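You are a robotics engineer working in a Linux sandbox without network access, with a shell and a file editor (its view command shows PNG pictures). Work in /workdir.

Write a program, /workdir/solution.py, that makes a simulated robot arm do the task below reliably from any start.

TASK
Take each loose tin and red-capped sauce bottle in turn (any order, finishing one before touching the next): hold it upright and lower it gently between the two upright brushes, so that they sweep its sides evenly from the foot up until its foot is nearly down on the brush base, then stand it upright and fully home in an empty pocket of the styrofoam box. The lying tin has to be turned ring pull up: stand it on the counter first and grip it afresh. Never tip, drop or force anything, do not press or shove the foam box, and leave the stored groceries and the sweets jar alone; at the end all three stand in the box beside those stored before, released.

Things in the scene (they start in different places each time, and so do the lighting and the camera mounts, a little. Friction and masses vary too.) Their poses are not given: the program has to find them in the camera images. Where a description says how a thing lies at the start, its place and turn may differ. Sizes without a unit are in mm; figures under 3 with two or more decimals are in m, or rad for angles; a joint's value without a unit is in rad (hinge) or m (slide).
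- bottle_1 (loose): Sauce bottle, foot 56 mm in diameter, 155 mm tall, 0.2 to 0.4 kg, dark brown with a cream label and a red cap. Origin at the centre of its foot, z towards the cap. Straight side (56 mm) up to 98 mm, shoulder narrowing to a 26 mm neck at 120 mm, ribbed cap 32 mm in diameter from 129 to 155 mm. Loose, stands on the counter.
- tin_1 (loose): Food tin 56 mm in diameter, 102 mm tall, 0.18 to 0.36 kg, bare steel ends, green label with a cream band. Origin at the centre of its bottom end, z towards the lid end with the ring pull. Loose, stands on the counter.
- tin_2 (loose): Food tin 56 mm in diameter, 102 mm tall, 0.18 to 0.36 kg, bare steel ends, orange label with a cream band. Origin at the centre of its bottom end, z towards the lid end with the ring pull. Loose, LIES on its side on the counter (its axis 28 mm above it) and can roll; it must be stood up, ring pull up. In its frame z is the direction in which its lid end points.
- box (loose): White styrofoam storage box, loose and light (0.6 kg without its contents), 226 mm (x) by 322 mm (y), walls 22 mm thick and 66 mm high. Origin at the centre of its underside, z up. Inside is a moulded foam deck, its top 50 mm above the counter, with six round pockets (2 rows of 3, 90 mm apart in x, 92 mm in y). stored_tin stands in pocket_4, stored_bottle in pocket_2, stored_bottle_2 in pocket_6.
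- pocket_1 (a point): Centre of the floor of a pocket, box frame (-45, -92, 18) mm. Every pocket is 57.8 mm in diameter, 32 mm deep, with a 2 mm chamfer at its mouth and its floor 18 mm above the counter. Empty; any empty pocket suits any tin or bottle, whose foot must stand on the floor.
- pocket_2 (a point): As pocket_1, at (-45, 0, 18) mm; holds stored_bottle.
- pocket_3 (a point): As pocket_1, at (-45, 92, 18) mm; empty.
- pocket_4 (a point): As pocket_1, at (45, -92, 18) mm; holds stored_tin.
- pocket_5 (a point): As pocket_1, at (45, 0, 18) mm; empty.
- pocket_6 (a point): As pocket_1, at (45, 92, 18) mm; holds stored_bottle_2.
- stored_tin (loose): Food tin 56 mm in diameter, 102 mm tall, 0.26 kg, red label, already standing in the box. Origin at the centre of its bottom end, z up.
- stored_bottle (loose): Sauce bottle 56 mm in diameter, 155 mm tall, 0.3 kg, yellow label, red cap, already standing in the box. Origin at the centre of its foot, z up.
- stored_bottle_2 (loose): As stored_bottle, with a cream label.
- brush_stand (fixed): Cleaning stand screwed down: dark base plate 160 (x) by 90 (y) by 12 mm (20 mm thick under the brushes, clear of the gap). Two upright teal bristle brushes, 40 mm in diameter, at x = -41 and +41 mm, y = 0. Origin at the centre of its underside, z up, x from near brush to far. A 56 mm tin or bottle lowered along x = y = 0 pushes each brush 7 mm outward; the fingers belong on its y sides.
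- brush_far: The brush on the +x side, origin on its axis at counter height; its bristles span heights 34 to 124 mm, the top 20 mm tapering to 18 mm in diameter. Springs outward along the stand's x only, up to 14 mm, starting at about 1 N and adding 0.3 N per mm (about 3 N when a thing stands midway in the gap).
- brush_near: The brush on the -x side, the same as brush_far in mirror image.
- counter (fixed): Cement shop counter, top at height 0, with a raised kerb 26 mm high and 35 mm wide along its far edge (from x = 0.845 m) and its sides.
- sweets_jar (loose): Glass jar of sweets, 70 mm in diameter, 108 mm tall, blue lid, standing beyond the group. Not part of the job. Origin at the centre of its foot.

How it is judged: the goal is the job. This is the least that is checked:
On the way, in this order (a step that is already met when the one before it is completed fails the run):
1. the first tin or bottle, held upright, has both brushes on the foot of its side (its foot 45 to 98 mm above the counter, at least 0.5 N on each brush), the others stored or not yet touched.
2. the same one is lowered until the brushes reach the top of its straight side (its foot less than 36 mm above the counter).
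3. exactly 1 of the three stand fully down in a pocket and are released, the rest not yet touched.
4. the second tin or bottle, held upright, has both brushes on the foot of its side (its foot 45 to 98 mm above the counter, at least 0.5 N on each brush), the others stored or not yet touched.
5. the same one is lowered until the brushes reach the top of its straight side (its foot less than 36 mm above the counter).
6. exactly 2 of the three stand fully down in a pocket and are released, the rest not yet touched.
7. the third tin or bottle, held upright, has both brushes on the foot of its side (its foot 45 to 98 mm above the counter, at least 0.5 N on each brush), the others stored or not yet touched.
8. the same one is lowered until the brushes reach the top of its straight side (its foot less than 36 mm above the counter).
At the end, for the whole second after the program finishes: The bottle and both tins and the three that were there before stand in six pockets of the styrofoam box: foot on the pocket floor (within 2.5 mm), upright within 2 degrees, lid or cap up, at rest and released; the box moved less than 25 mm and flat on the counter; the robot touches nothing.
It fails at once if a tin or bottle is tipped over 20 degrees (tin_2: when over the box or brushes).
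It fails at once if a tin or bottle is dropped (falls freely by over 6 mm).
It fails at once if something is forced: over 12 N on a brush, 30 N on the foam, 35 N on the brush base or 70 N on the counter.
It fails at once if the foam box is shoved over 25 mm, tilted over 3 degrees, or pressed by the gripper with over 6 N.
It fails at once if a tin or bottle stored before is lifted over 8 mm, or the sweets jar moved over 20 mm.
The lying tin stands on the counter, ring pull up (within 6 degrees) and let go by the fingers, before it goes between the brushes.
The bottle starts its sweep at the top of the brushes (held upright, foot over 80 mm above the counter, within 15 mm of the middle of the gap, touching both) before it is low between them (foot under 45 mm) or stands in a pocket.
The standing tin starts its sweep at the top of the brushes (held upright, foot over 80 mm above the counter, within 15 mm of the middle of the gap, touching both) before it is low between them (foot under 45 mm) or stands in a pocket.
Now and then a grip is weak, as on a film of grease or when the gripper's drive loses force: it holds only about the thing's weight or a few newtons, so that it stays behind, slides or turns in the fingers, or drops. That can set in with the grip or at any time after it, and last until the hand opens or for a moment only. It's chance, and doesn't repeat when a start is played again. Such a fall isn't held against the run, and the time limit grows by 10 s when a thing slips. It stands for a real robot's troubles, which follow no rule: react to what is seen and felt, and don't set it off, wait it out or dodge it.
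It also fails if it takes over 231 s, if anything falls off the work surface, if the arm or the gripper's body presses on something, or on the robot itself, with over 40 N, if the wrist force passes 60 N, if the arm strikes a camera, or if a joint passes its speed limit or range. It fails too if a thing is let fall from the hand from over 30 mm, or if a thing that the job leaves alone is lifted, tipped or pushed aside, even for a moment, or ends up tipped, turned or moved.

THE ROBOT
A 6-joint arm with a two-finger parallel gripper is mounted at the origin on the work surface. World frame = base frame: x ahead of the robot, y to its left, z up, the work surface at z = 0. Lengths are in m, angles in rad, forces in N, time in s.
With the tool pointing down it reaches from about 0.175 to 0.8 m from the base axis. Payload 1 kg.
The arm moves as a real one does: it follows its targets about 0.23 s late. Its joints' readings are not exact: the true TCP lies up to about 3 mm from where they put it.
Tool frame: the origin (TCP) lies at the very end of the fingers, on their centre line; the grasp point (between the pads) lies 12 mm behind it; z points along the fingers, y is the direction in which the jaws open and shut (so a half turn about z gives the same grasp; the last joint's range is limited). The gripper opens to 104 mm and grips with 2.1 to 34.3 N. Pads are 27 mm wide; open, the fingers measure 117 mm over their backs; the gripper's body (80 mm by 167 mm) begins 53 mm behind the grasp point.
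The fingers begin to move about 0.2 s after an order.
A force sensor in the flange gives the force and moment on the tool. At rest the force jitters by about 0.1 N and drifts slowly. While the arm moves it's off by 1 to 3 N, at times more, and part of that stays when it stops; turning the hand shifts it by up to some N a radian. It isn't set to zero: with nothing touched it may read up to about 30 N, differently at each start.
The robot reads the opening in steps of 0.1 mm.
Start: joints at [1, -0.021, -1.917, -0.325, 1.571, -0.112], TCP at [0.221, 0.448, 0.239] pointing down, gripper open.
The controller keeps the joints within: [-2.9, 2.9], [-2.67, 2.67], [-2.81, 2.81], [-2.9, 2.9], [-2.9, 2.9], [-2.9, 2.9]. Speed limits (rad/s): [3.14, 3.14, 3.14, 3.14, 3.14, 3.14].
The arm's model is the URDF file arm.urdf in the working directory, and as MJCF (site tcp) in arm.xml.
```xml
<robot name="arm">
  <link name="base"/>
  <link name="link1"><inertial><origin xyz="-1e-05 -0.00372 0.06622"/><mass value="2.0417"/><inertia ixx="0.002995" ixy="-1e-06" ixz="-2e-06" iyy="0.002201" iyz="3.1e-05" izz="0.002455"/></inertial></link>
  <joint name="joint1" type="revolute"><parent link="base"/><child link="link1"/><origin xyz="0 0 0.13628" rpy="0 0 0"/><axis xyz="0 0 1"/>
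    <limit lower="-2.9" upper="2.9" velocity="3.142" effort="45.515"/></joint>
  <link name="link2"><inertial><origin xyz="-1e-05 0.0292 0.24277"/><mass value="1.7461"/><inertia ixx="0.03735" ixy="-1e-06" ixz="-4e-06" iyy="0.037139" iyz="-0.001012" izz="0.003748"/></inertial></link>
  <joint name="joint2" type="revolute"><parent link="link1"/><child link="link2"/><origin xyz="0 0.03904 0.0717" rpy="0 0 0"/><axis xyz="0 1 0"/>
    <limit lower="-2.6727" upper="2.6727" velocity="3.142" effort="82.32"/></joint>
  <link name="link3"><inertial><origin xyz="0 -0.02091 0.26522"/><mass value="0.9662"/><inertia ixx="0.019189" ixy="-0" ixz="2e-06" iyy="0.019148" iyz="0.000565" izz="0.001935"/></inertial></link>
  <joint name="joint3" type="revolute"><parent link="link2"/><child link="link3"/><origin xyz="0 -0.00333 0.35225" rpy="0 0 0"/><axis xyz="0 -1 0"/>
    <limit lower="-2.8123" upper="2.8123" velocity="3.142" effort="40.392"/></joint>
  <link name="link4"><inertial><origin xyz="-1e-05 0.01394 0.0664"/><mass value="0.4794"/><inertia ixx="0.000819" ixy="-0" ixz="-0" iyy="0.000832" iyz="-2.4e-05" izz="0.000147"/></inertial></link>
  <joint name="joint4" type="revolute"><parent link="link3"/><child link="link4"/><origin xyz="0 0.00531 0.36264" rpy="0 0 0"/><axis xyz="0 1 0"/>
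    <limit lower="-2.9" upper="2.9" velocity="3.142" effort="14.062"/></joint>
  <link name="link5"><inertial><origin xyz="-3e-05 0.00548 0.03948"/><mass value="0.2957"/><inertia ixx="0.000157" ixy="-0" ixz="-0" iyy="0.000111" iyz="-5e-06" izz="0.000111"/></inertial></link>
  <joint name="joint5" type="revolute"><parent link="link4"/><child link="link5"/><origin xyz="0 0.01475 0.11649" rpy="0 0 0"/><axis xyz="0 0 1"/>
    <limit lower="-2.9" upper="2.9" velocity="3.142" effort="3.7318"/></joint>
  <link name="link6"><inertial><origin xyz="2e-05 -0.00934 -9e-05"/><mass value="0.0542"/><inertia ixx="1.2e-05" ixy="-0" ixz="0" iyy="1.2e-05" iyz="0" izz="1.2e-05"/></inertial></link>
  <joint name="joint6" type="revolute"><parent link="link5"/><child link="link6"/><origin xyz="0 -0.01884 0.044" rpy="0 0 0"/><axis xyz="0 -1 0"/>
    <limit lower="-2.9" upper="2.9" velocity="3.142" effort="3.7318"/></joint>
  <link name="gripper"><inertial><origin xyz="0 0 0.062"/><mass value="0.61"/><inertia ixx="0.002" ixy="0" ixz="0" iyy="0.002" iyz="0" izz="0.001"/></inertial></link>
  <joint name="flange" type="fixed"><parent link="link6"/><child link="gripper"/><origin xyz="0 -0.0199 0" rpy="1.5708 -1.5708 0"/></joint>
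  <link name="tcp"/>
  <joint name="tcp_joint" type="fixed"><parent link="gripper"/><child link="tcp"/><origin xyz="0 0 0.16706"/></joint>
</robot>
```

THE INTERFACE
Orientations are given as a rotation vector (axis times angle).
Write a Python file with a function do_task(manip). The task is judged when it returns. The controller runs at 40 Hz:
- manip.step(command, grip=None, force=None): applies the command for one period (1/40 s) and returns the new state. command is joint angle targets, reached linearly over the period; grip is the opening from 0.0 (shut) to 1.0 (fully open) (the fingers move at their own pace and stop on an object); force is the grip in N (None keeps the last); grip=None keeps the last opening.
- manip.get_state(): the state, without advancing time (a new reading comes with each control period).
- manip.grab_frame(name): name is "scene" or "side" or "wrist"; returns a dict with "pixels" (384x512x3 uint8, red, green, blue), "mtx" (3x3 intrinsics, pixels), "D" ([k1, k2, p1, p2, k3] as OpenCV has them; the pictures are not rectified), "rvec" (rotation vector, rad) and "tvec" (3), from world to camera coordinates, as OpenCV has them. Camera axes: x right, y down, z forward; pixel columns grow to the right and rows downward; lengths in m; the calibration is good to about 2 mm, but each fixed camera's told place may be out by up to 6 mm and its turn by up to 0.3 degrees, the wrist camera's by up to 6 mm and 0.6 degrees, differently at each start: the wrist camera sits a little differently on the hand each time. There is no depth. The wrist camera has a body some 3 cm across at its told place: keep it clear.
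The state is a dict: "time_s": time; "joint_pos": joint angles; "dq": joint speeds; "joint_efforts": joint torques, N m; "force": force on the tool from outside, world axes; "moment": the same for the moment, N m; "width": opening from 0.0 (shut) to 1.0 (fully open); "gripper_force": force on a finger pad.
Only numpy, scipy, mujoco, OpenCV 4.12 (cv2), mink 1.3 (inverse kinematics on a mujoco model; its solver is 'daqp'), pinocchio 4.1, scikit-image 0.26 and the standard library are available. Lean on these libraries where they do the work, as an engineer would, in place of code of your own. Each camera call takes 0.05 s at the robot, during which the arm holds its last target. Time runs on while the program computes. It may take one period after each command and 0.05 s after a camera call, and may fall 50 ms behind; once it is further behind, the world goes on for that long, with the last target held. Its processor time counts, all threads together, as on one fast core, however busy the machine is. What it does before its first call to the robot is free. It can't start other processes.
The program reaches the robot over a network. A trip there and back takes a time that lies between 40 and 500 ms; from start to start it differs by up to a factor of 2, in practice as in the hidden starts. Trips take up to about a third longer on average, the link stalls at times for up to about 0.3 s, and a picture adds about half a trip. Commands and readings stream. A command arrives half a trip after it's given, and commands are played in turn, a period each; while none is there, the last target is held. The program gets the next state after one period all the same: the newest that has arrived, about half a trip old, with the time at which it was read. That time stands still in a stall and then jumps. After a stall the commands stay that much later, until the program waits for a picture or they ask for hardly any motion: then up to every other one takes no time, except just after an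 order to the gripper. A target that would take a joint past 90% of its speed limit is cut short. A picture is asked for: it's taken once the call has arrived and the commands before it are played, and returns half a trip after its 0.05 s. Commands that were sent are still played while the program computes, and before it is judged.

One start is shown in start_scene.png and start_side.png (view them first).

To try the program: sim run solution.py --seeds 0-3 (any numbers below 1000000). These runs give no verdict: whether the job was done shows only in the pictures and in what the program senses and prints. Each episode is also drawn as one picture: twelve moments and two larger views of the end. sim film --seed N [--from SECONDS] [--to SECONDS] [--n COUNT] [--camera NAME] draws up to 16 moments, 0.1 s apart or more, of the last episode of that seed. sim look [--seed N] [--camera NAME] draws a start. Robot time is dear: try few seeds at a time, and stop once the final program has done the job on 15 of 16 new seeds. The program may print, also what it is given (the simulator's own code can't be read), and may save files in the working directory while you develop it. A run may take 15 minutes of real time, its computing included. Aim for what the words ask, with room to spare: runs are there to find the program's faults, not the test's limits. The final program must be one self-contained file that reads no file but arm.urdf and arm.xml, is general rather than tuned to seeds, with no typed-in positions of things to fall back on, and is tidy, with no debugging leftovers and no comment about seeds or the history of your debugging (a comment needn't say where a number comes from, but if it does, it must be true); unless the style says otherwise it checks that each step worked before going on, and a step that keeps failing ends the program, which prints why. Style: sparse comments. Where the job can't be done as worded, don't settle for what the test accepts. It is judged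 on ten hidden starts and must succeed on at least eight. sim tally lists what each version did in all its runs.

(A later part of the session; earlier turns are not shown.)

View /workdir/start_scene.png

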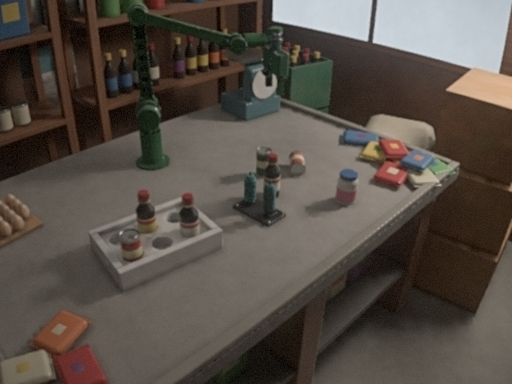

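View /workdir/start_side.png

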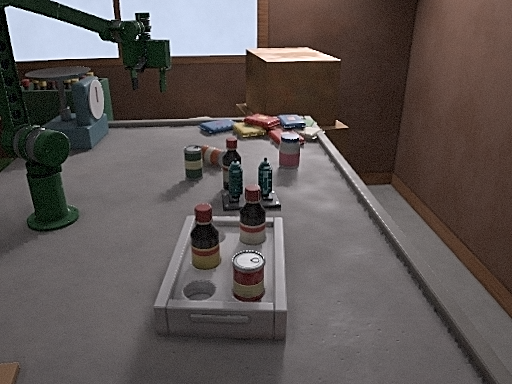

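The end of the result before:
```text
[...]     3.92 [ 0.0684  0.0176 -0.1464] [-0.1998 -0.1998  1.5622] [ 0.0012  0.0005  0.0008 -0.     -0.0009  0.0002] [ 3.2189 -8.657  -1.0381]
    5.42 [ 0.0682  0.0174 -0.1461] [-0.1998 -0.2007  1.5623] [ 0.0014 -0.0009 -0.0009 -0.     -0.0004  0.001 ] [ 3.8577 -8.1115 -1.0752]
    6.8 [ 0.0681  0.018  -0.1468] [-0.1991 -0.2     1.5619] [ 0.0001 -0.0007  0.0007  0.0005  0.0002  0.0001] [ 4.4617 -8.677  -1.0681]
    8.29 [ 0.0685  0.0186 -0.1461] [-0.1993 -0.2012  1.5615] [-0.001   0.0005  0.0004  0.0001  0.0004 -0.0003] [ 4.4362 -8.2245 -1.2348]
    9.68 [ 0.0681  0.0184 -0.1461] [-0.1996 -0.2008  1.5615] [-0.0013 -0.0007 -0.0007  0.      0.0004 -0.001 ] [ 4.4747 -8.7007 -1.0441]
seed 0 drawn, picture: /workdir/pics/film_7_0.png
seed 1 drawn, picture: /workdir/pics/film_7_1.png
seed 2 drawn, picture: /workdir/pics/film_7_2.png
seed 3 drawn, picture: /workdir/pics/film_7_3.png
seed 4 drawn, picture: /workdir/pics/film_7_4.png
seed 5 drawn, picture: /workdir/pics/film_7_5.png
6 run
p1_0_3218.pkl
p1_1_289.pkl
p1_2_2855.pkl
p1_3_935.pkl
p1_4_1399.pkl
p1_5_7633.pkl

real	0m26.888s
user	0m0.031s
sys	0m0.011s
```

```bash
cd /workdir; cat > dev/mont.py <<'E'
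import cv2,numpy as np
def mont(ims,cols,fn,scale=1):
    ims=[cv2.resize(i,None,fx=scale,fy=scale,interpolation=cv2.INTER_CUBIC) if scale!=1 else i for i in ims]
    while len(ims)%cols: ims.append(np.zeros_like(ims[0]))
    cv2.imwrite(fn,np.vstack([np.hstack(ims[i:i+cols]) for i in range(0,len(ims),cols)])[...,::-1])
E
cd dev; python -c "
import pickle,glob
from mont import *
fs=sorted(glob.glob('../data/p1_*'))
D=[pickle.load(open(f,'rb')) for f in fs]
mont([d[i][1]['pixels'] for d in D[:3] for i in (3,4,5)],3,'../pics/a.png')
mont([d[i][1]['pixels'] for d in D[3:] for i in (3,4,5)],3,'../pics/b.png')
mont([d[i][1]['pixels'] for d in D[:3] for i in (8,7,6)],3,'../pics/c.png')
mont([d[i][1]['pixels'] for d in D[3:] for i in (8,7,6)],3,'../pics/d.png')
for d in D: print(d[2][1]['mtx'].ravel(),d[2][1]['D'])
"
```

View /workdir/pics/a.png

View /workdir/pics/b.png

View /workdir/pics/c.png

View /workdir/pics/d.png

```text
[408.14232142   0.         257.1765172    0.         408.14232142
 195.16955923   0.           0.           1.        ] [-0.00447066  0.          0.          0.          0.        ]
[408.14232142   0.         257.1765172    0.         408.14232142
 195.16955923   0.           0.           1.        ] [-0.00447066  0.          0.          0.          0.        ]
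[408.14232142   0.         257.1765172    0.         408.14232142
 195.16955923   0.           0.           1.        ] [-0.00447066  0.          0.          0.          0.        ]
[408.14232142   0.         257.1765172    0.         408.14232142
 195.16955923   0.           0.           1.        ] [-0.00447066  0.          0.          0.          0.        ]
[408.14232142   0.         257.1765172    0.         408.14232142
 195.16955923   0.           0.           1.        ] [-0.00447066  0.          0.          0.          0.        ]
[408.14232142   0.         257.1765172    0.         408.14232142
 195.16955923   0.           0.           1.        ] [-0.00447066  0.          0.          0.          0.        ]
```

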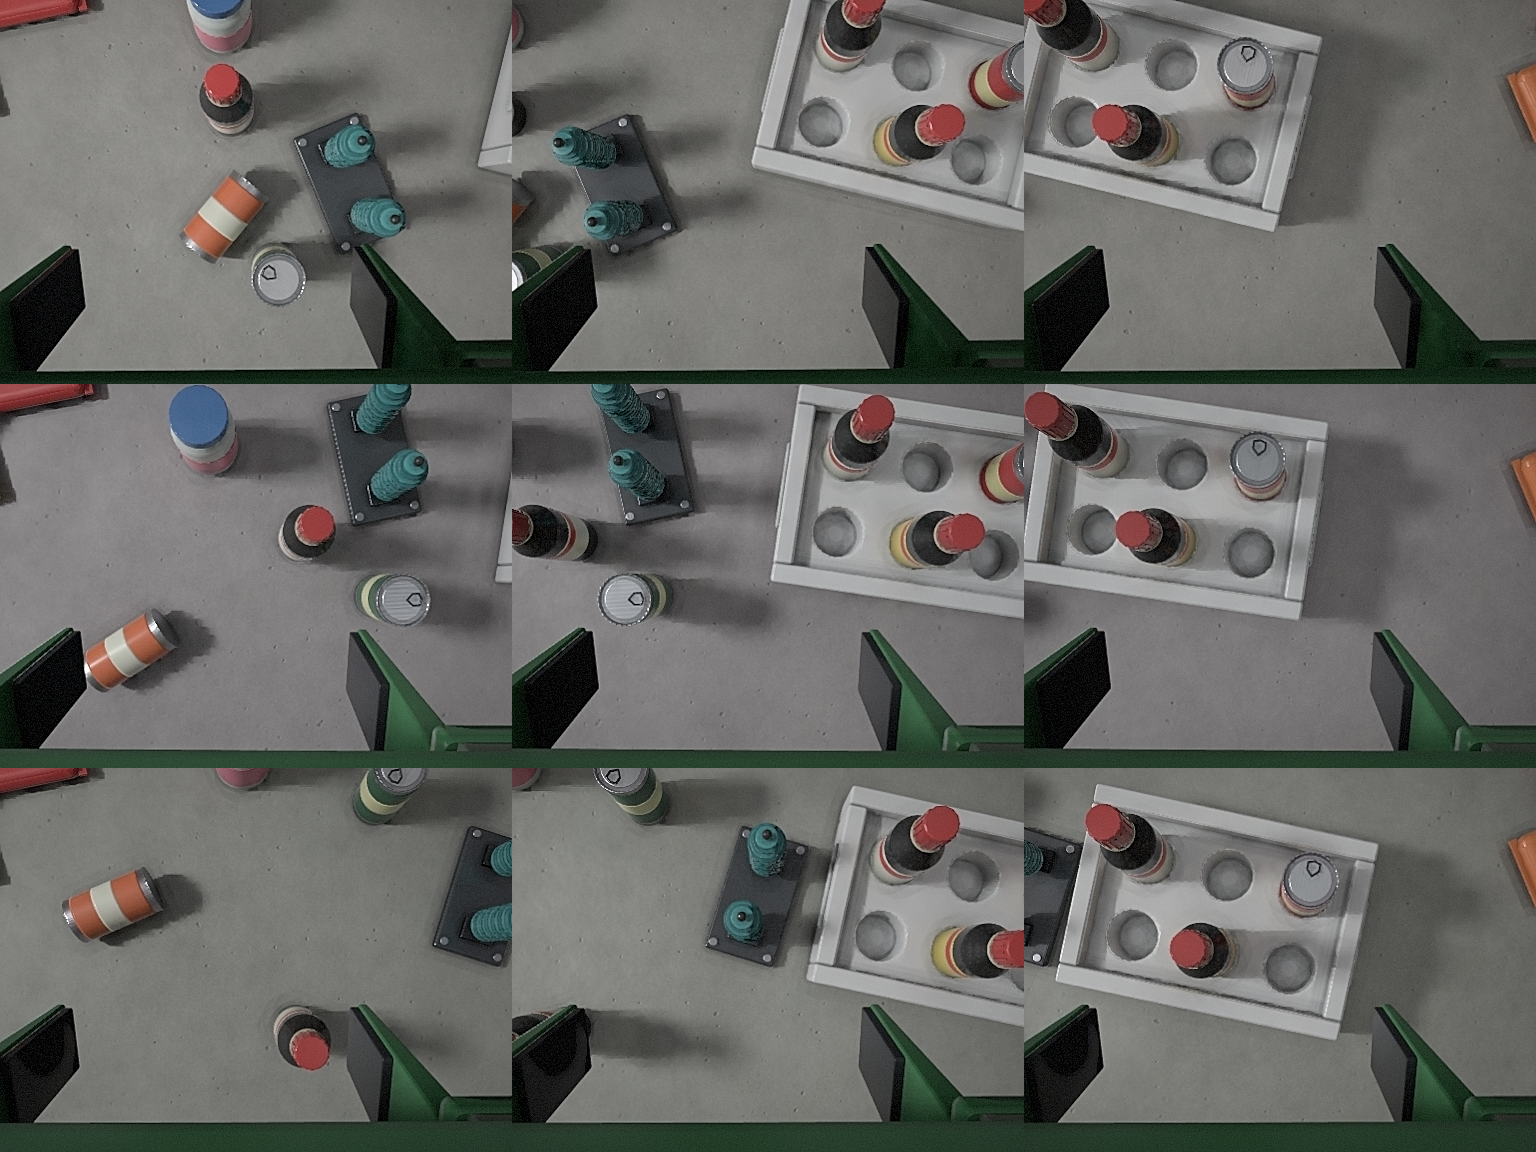

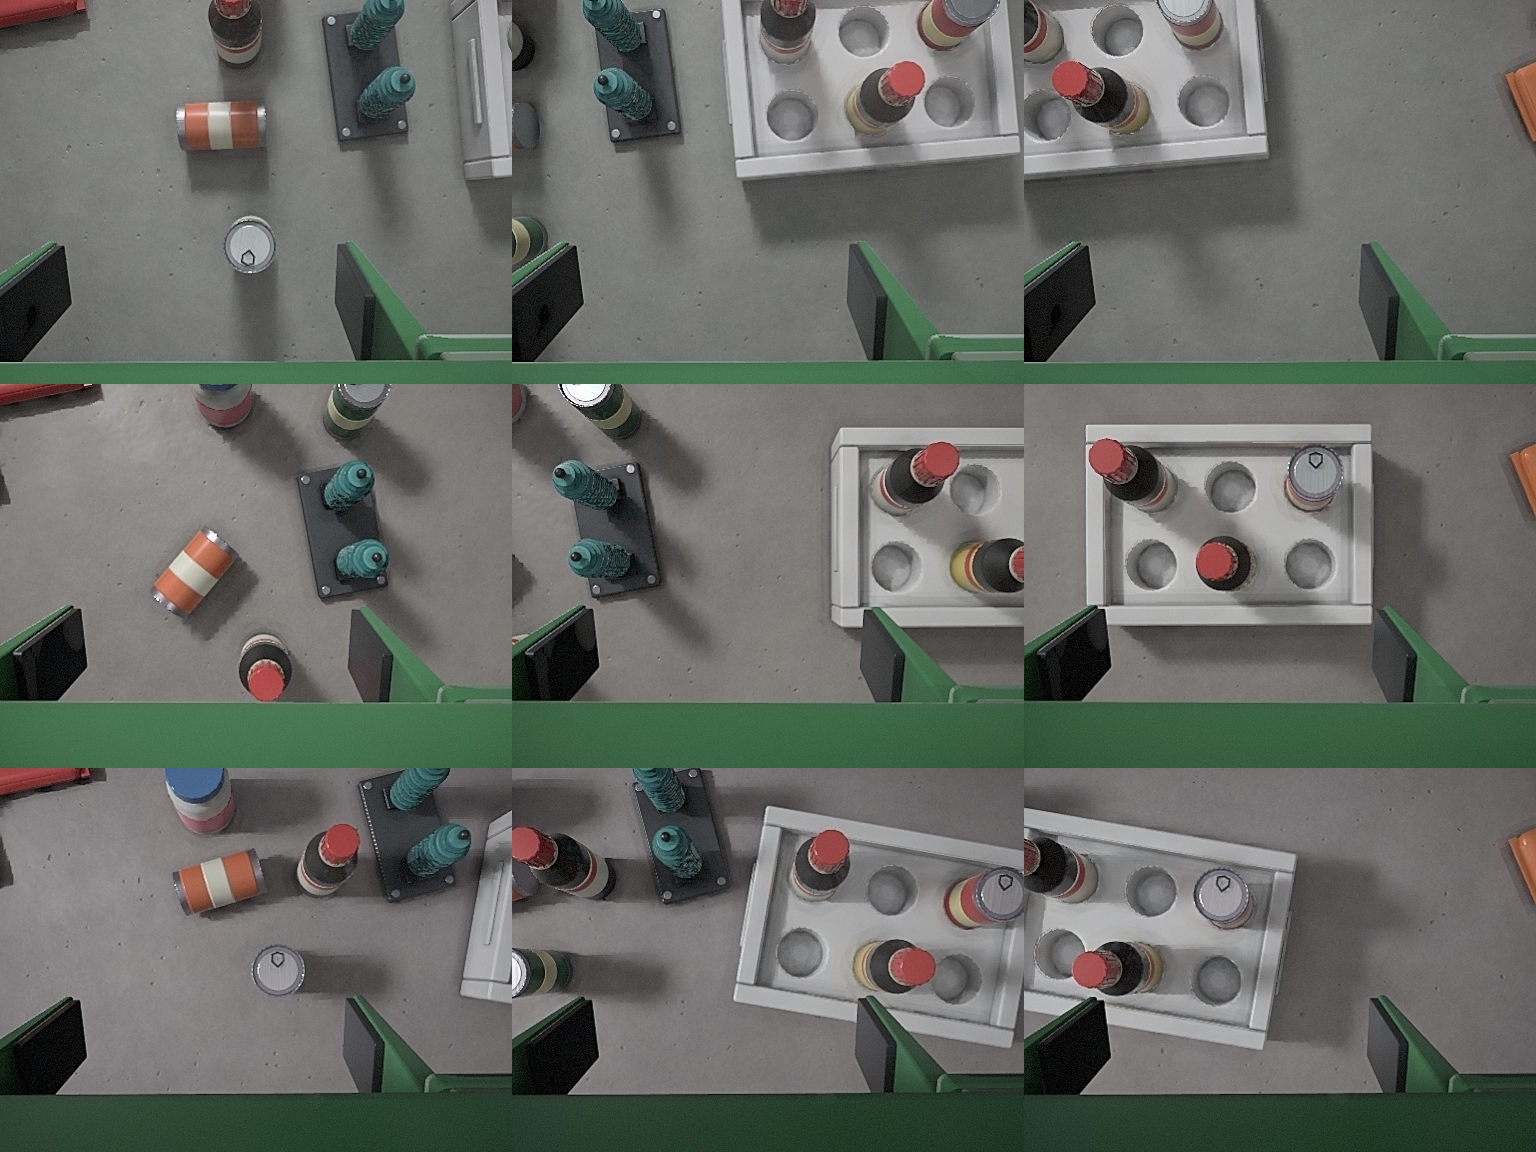

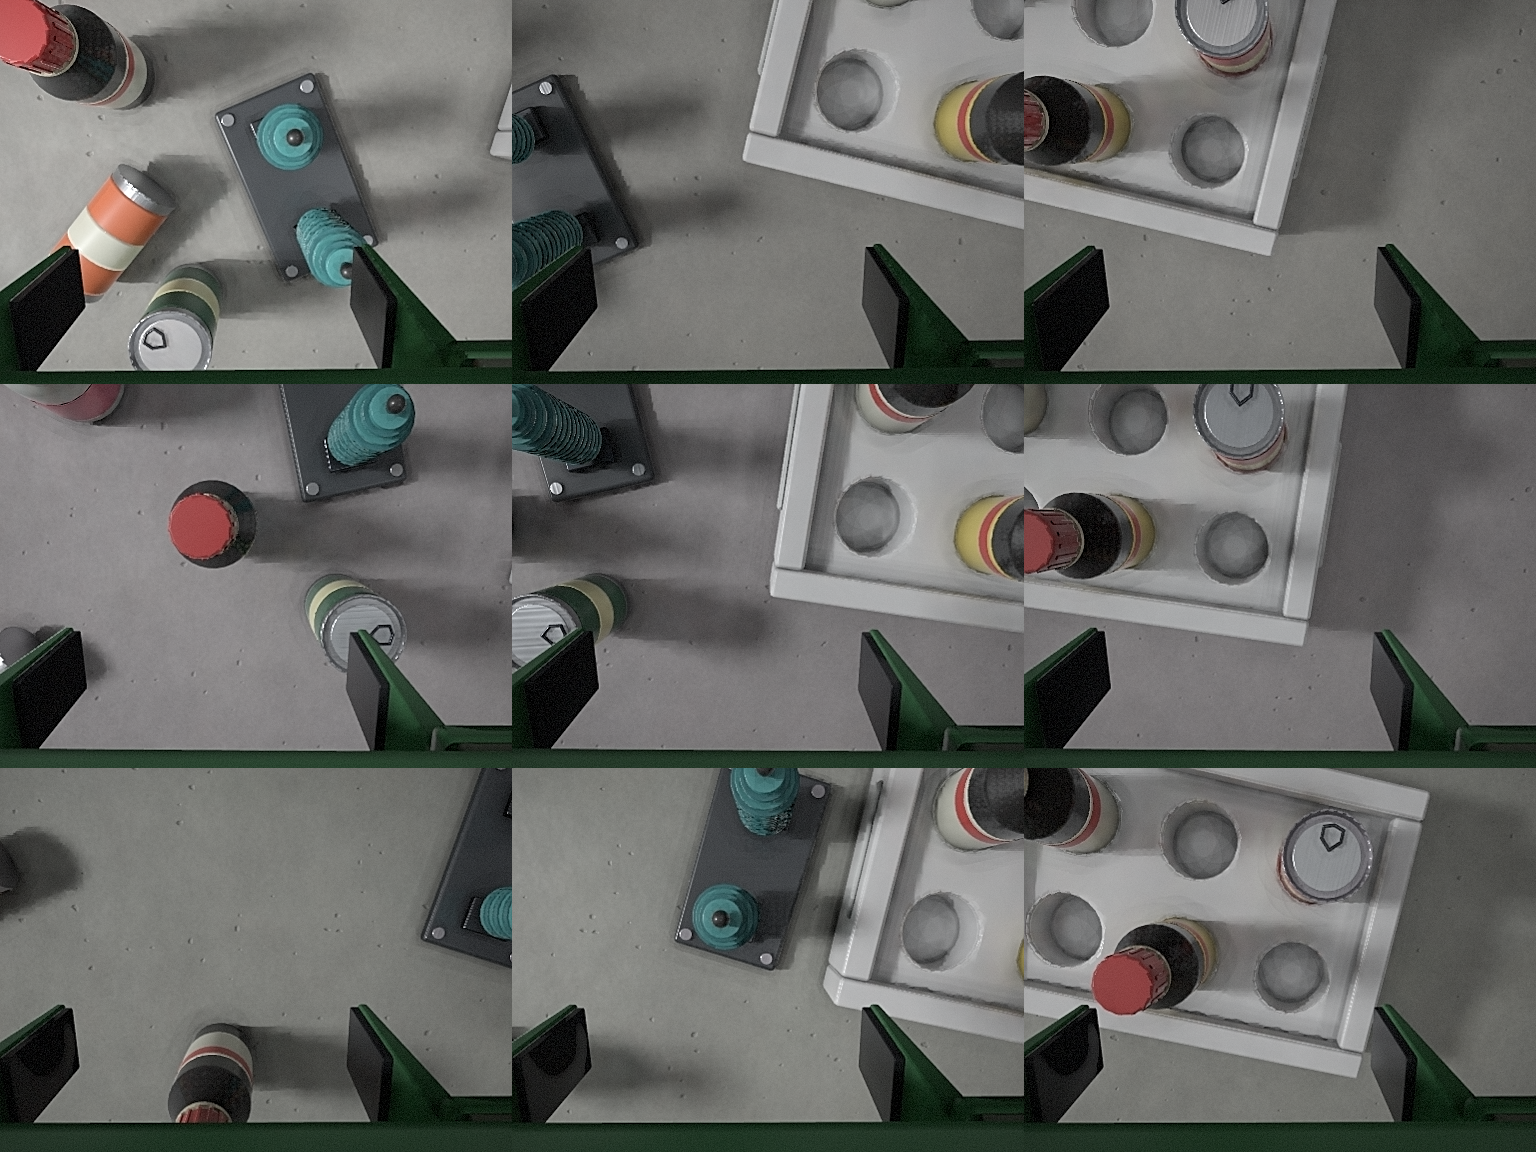

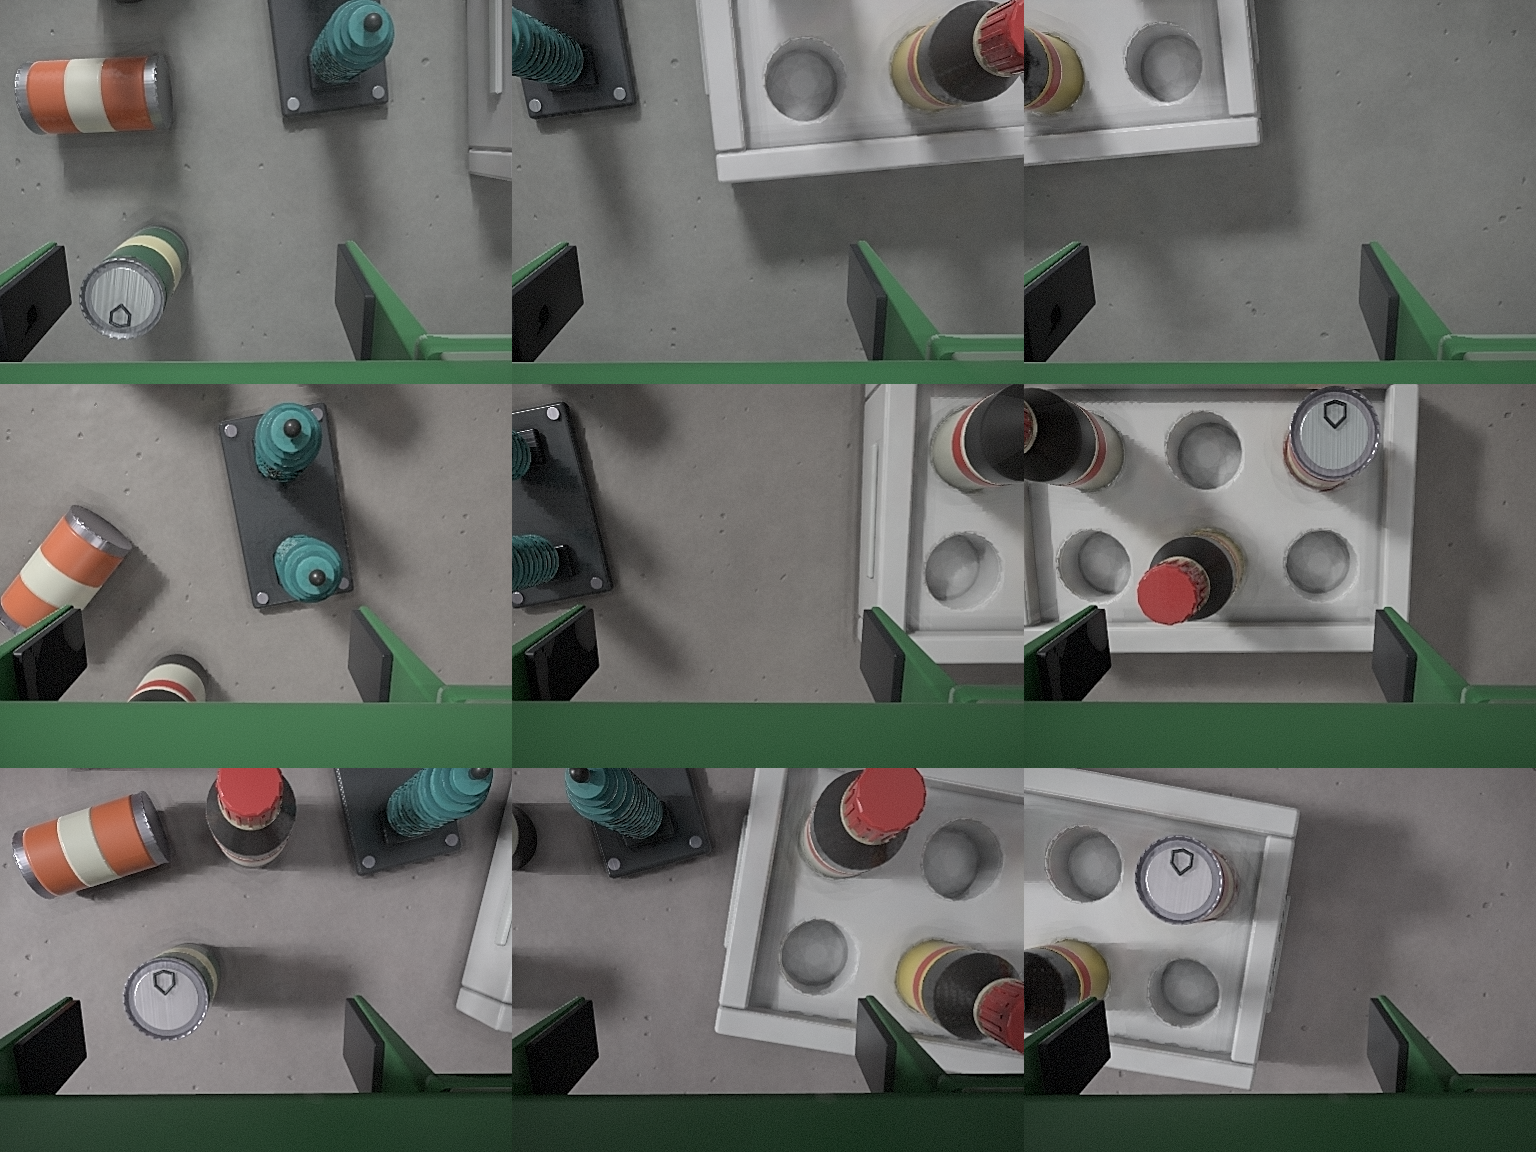

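```bash
cd /workdir/dev; python -c "
import pickle,glob
from mont import *
fs=sorted(glob.glob('../data/p1_*'))
D=[pickle.load(open(f,'rb')) for f in fs]
mont([D[4][6][1]['pixels']],1,'../pics/a.png',3)
mont([D[0][8][1]['pixels']],1,'../pics/b.png',3)
mont([d[i][1]['pixels'] for d in D for i in (0,1)][:12],3,'../pics/c.png')
"
```

View /workdir/pics/a.png

View /workdir/pics/b.png

View /workdir/pics/c.png

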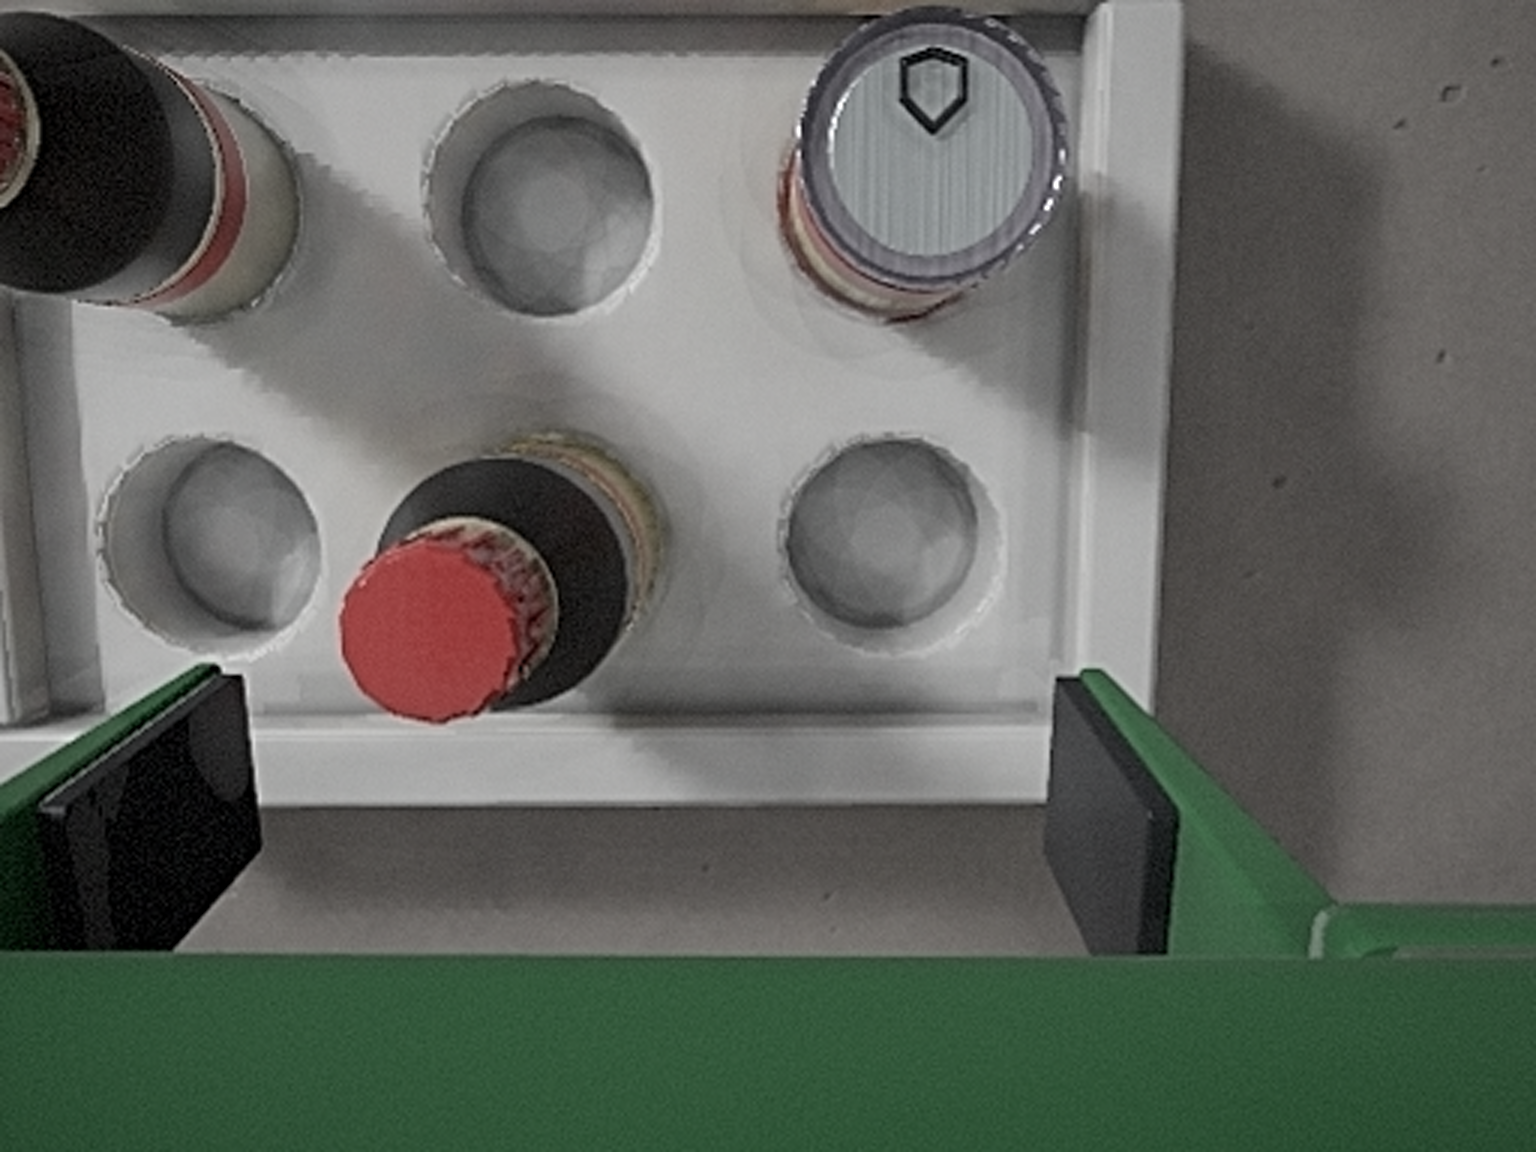

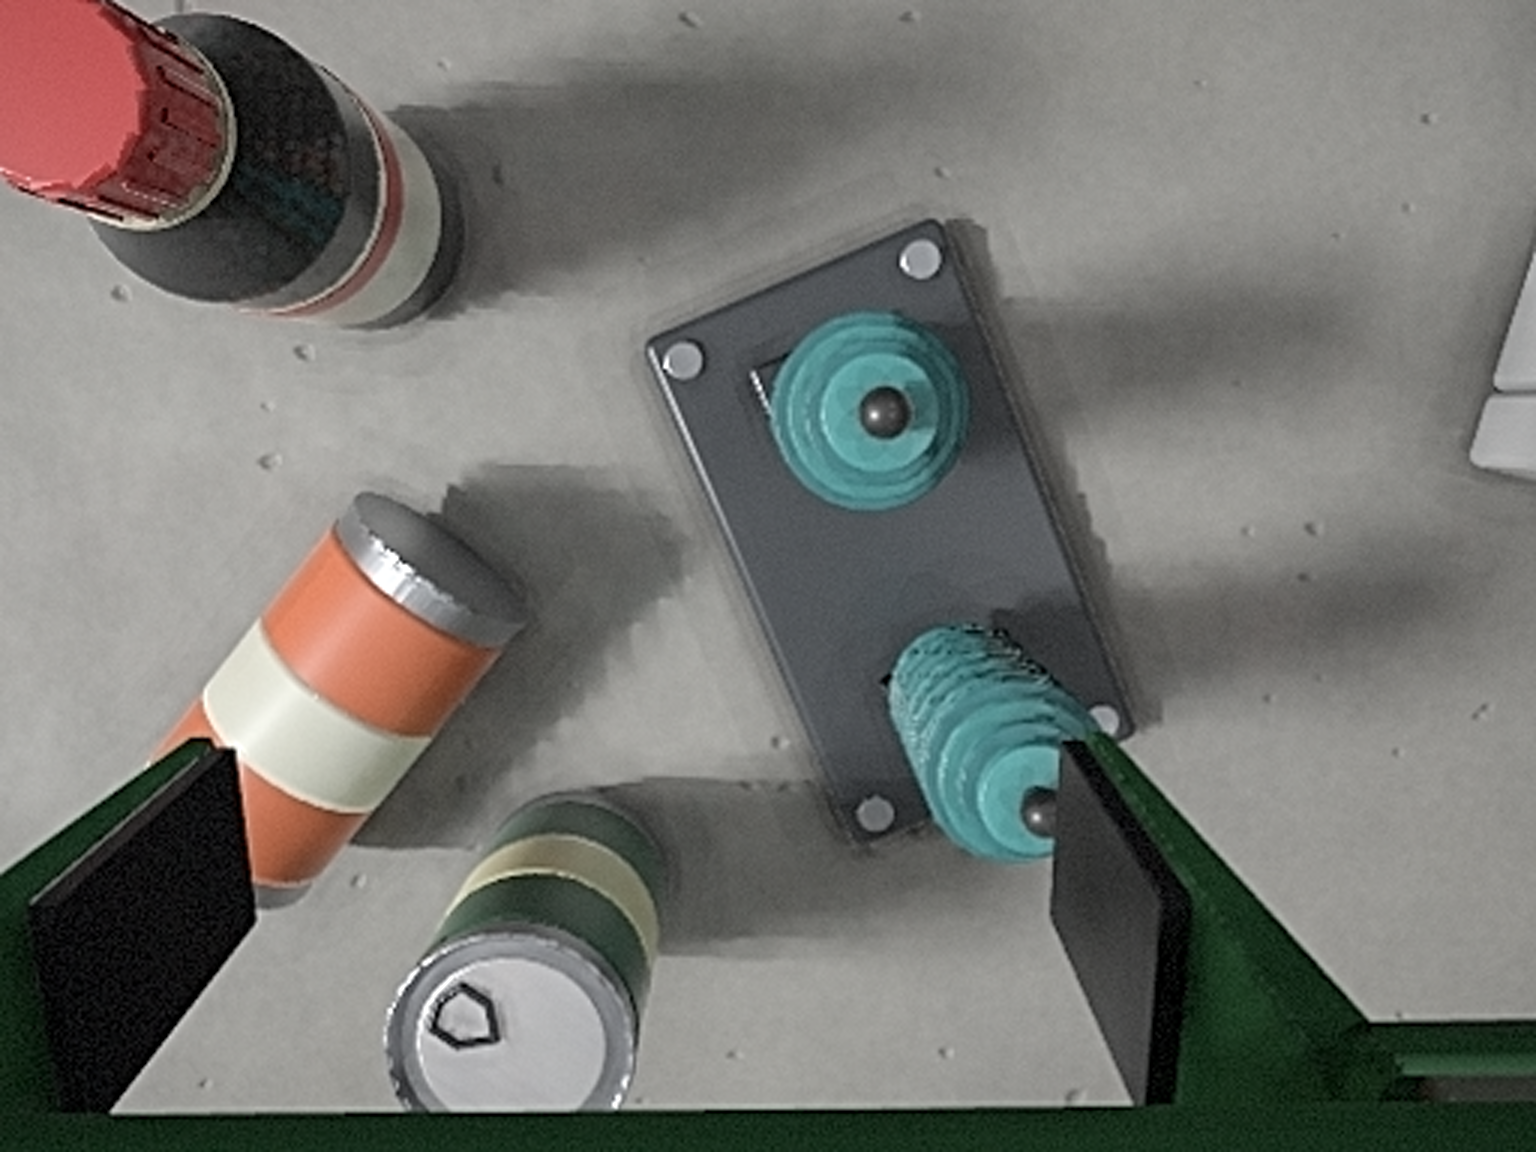

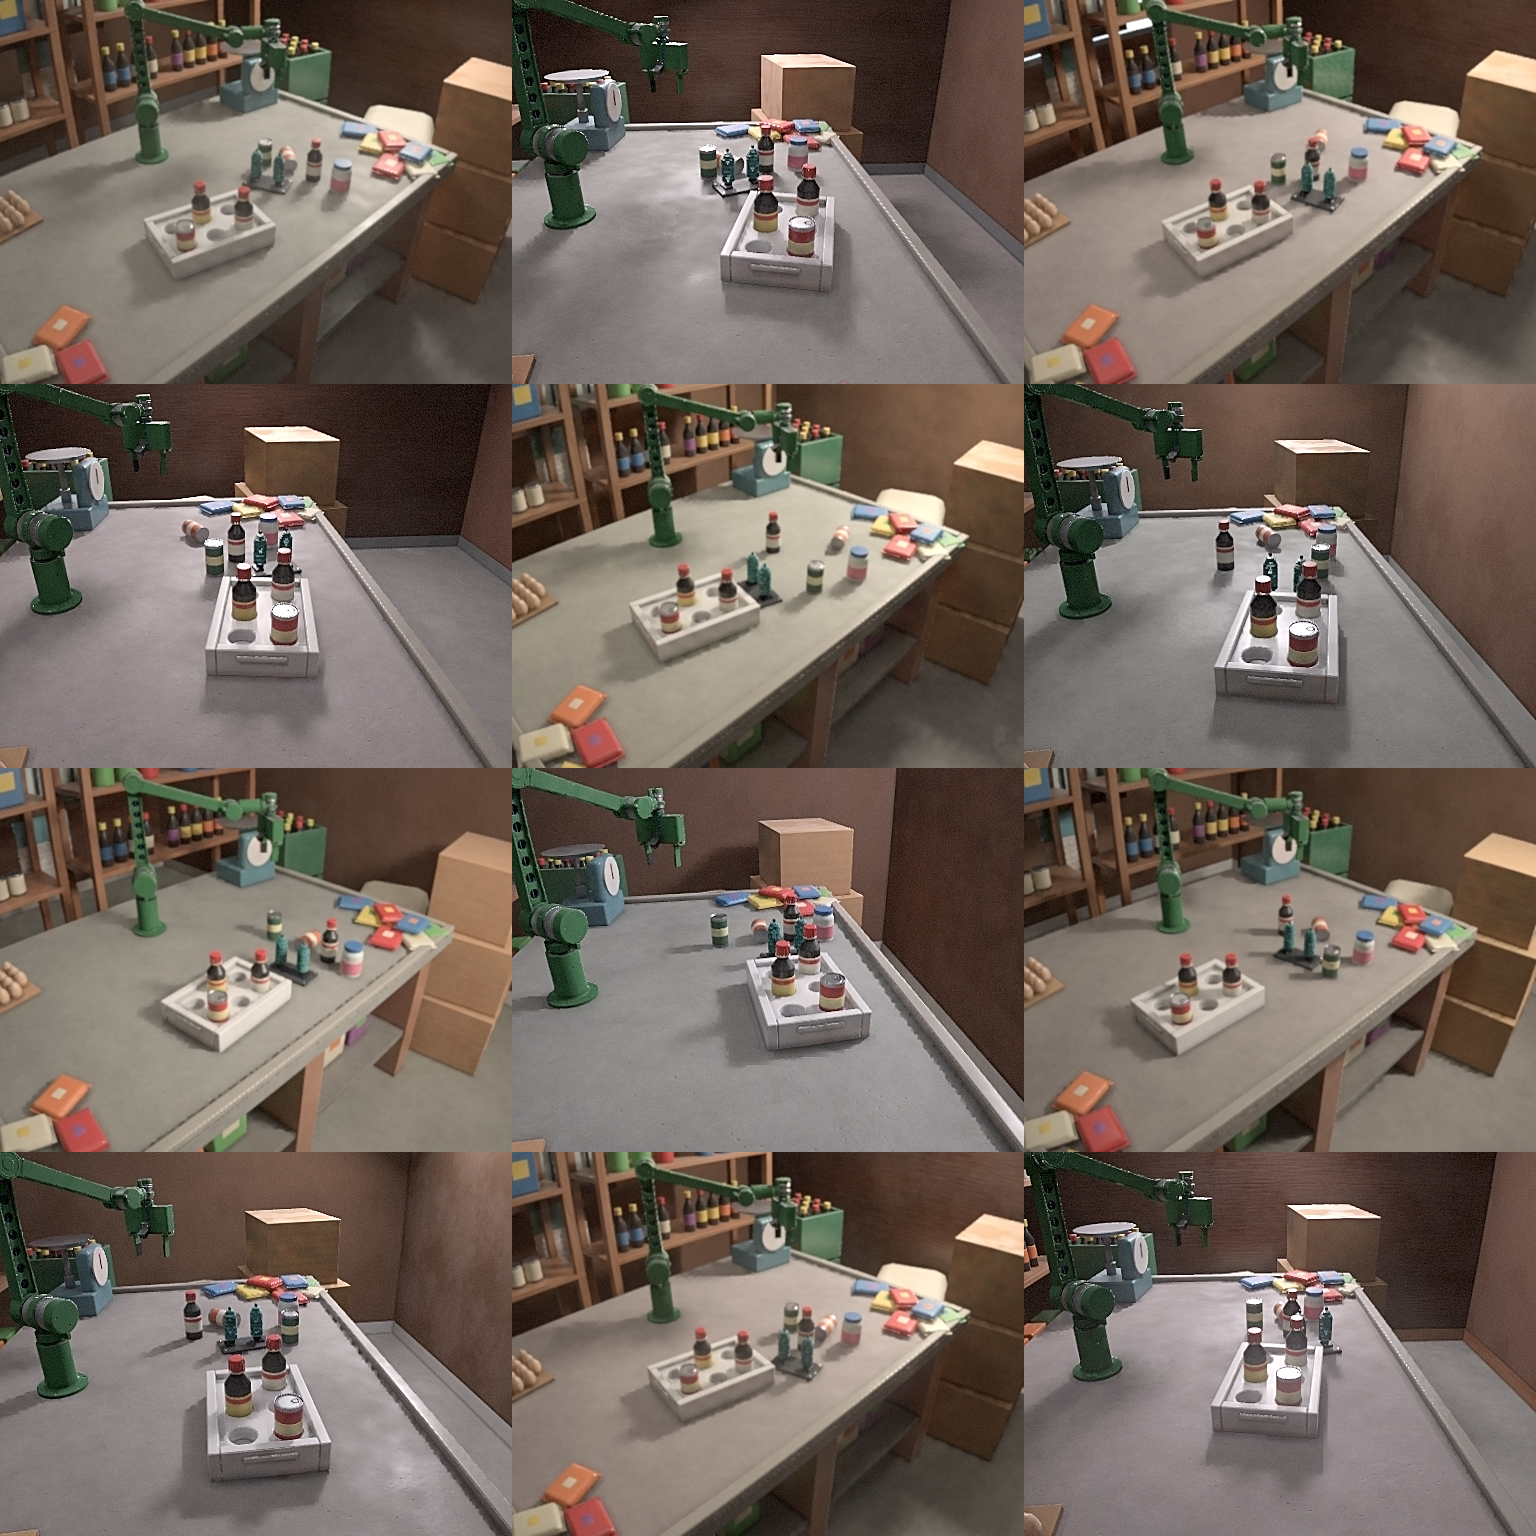

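```bash
cd /workdir/dev; cat > cls.py <<'E'
import pickle,glob
from mont import *
fs=sorted(glob.glob('../data/p1_*'))
D=[pickle.load(open(f,'rb')) for f in fs]
def classes(f):
    im=f['pixels'].astype(np.float32)
    g=np.array([(x,y,0.) for x in np.arange(.2,.8,.02) for y in np.arange(-.6,.6,.02)])
    uv=cv2.projectPoints(g,np.array(f['rvec']),np.array(f['tvec']),f['mtx'],np.array(f['D']))[0][:,0].astype(int)
    uv=uv[(uv>=0).all(1)&(uv<(512,384)).all(1)]
    c=im[uv[:,1],uv[:,0]]; c=c[np.ptp(c,axis=1)<.25*c.max(1)]
    ref=np.median(c,0); print(ref,end=' ')
    h,s,v=cv2.split(cv2.cvtColor(cv2.GaussianBlur(im,(0,0),.8)/ref.astype(np.float32),cv2.COLOR_RGB2HSV))
    out=np.zeros(im.shape,np.uint8)+100
    for m,col in [(v<.6,(0,0,0)),((v>1.25)&(s<.15),(255,255,255)),((h>35)&(h<80)&(s>.1)&(v>.8),(255,255,0)),(((h>340)|(h<9))&(s>.4)&(v>.5),(255,0,0)),((h>=9)&(h<32)&(s>.4)&(v>.5),(255,140,0)),((h>95)&(h<163)&(s>.22)&(v>.2),(0,200,0)),((h>=163)&(h<197)&(s>.35)&(v>.3),(0,255,255)),((h>=197)&(h<235)&(s>.35)&(v>.5),(0,0,255))]: out[m]=col
    return out
mont([classes(d[i][1]) for d in D[::2]+D[5:] for i in (0,1,3,5)],4,'../pics/a.png')
E
python cls.py
```

View /workdir/pics/a.png

```text
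[145. 138. 128.] [150.  142.5 141. ] [129. 128. 125.] [113. 112. 109.] [178. 169. 152.] [144. 141. 139.] [118. 119. 115.] [112. 113. 109.] [153. 140. 130.] [151. 141. 142.] [127. 124. 120.] [115.  112.5 110. ] [161. 146. 136.] [155. 144. 146.] [127. 122. 123.] [114. 110. 110.]
```

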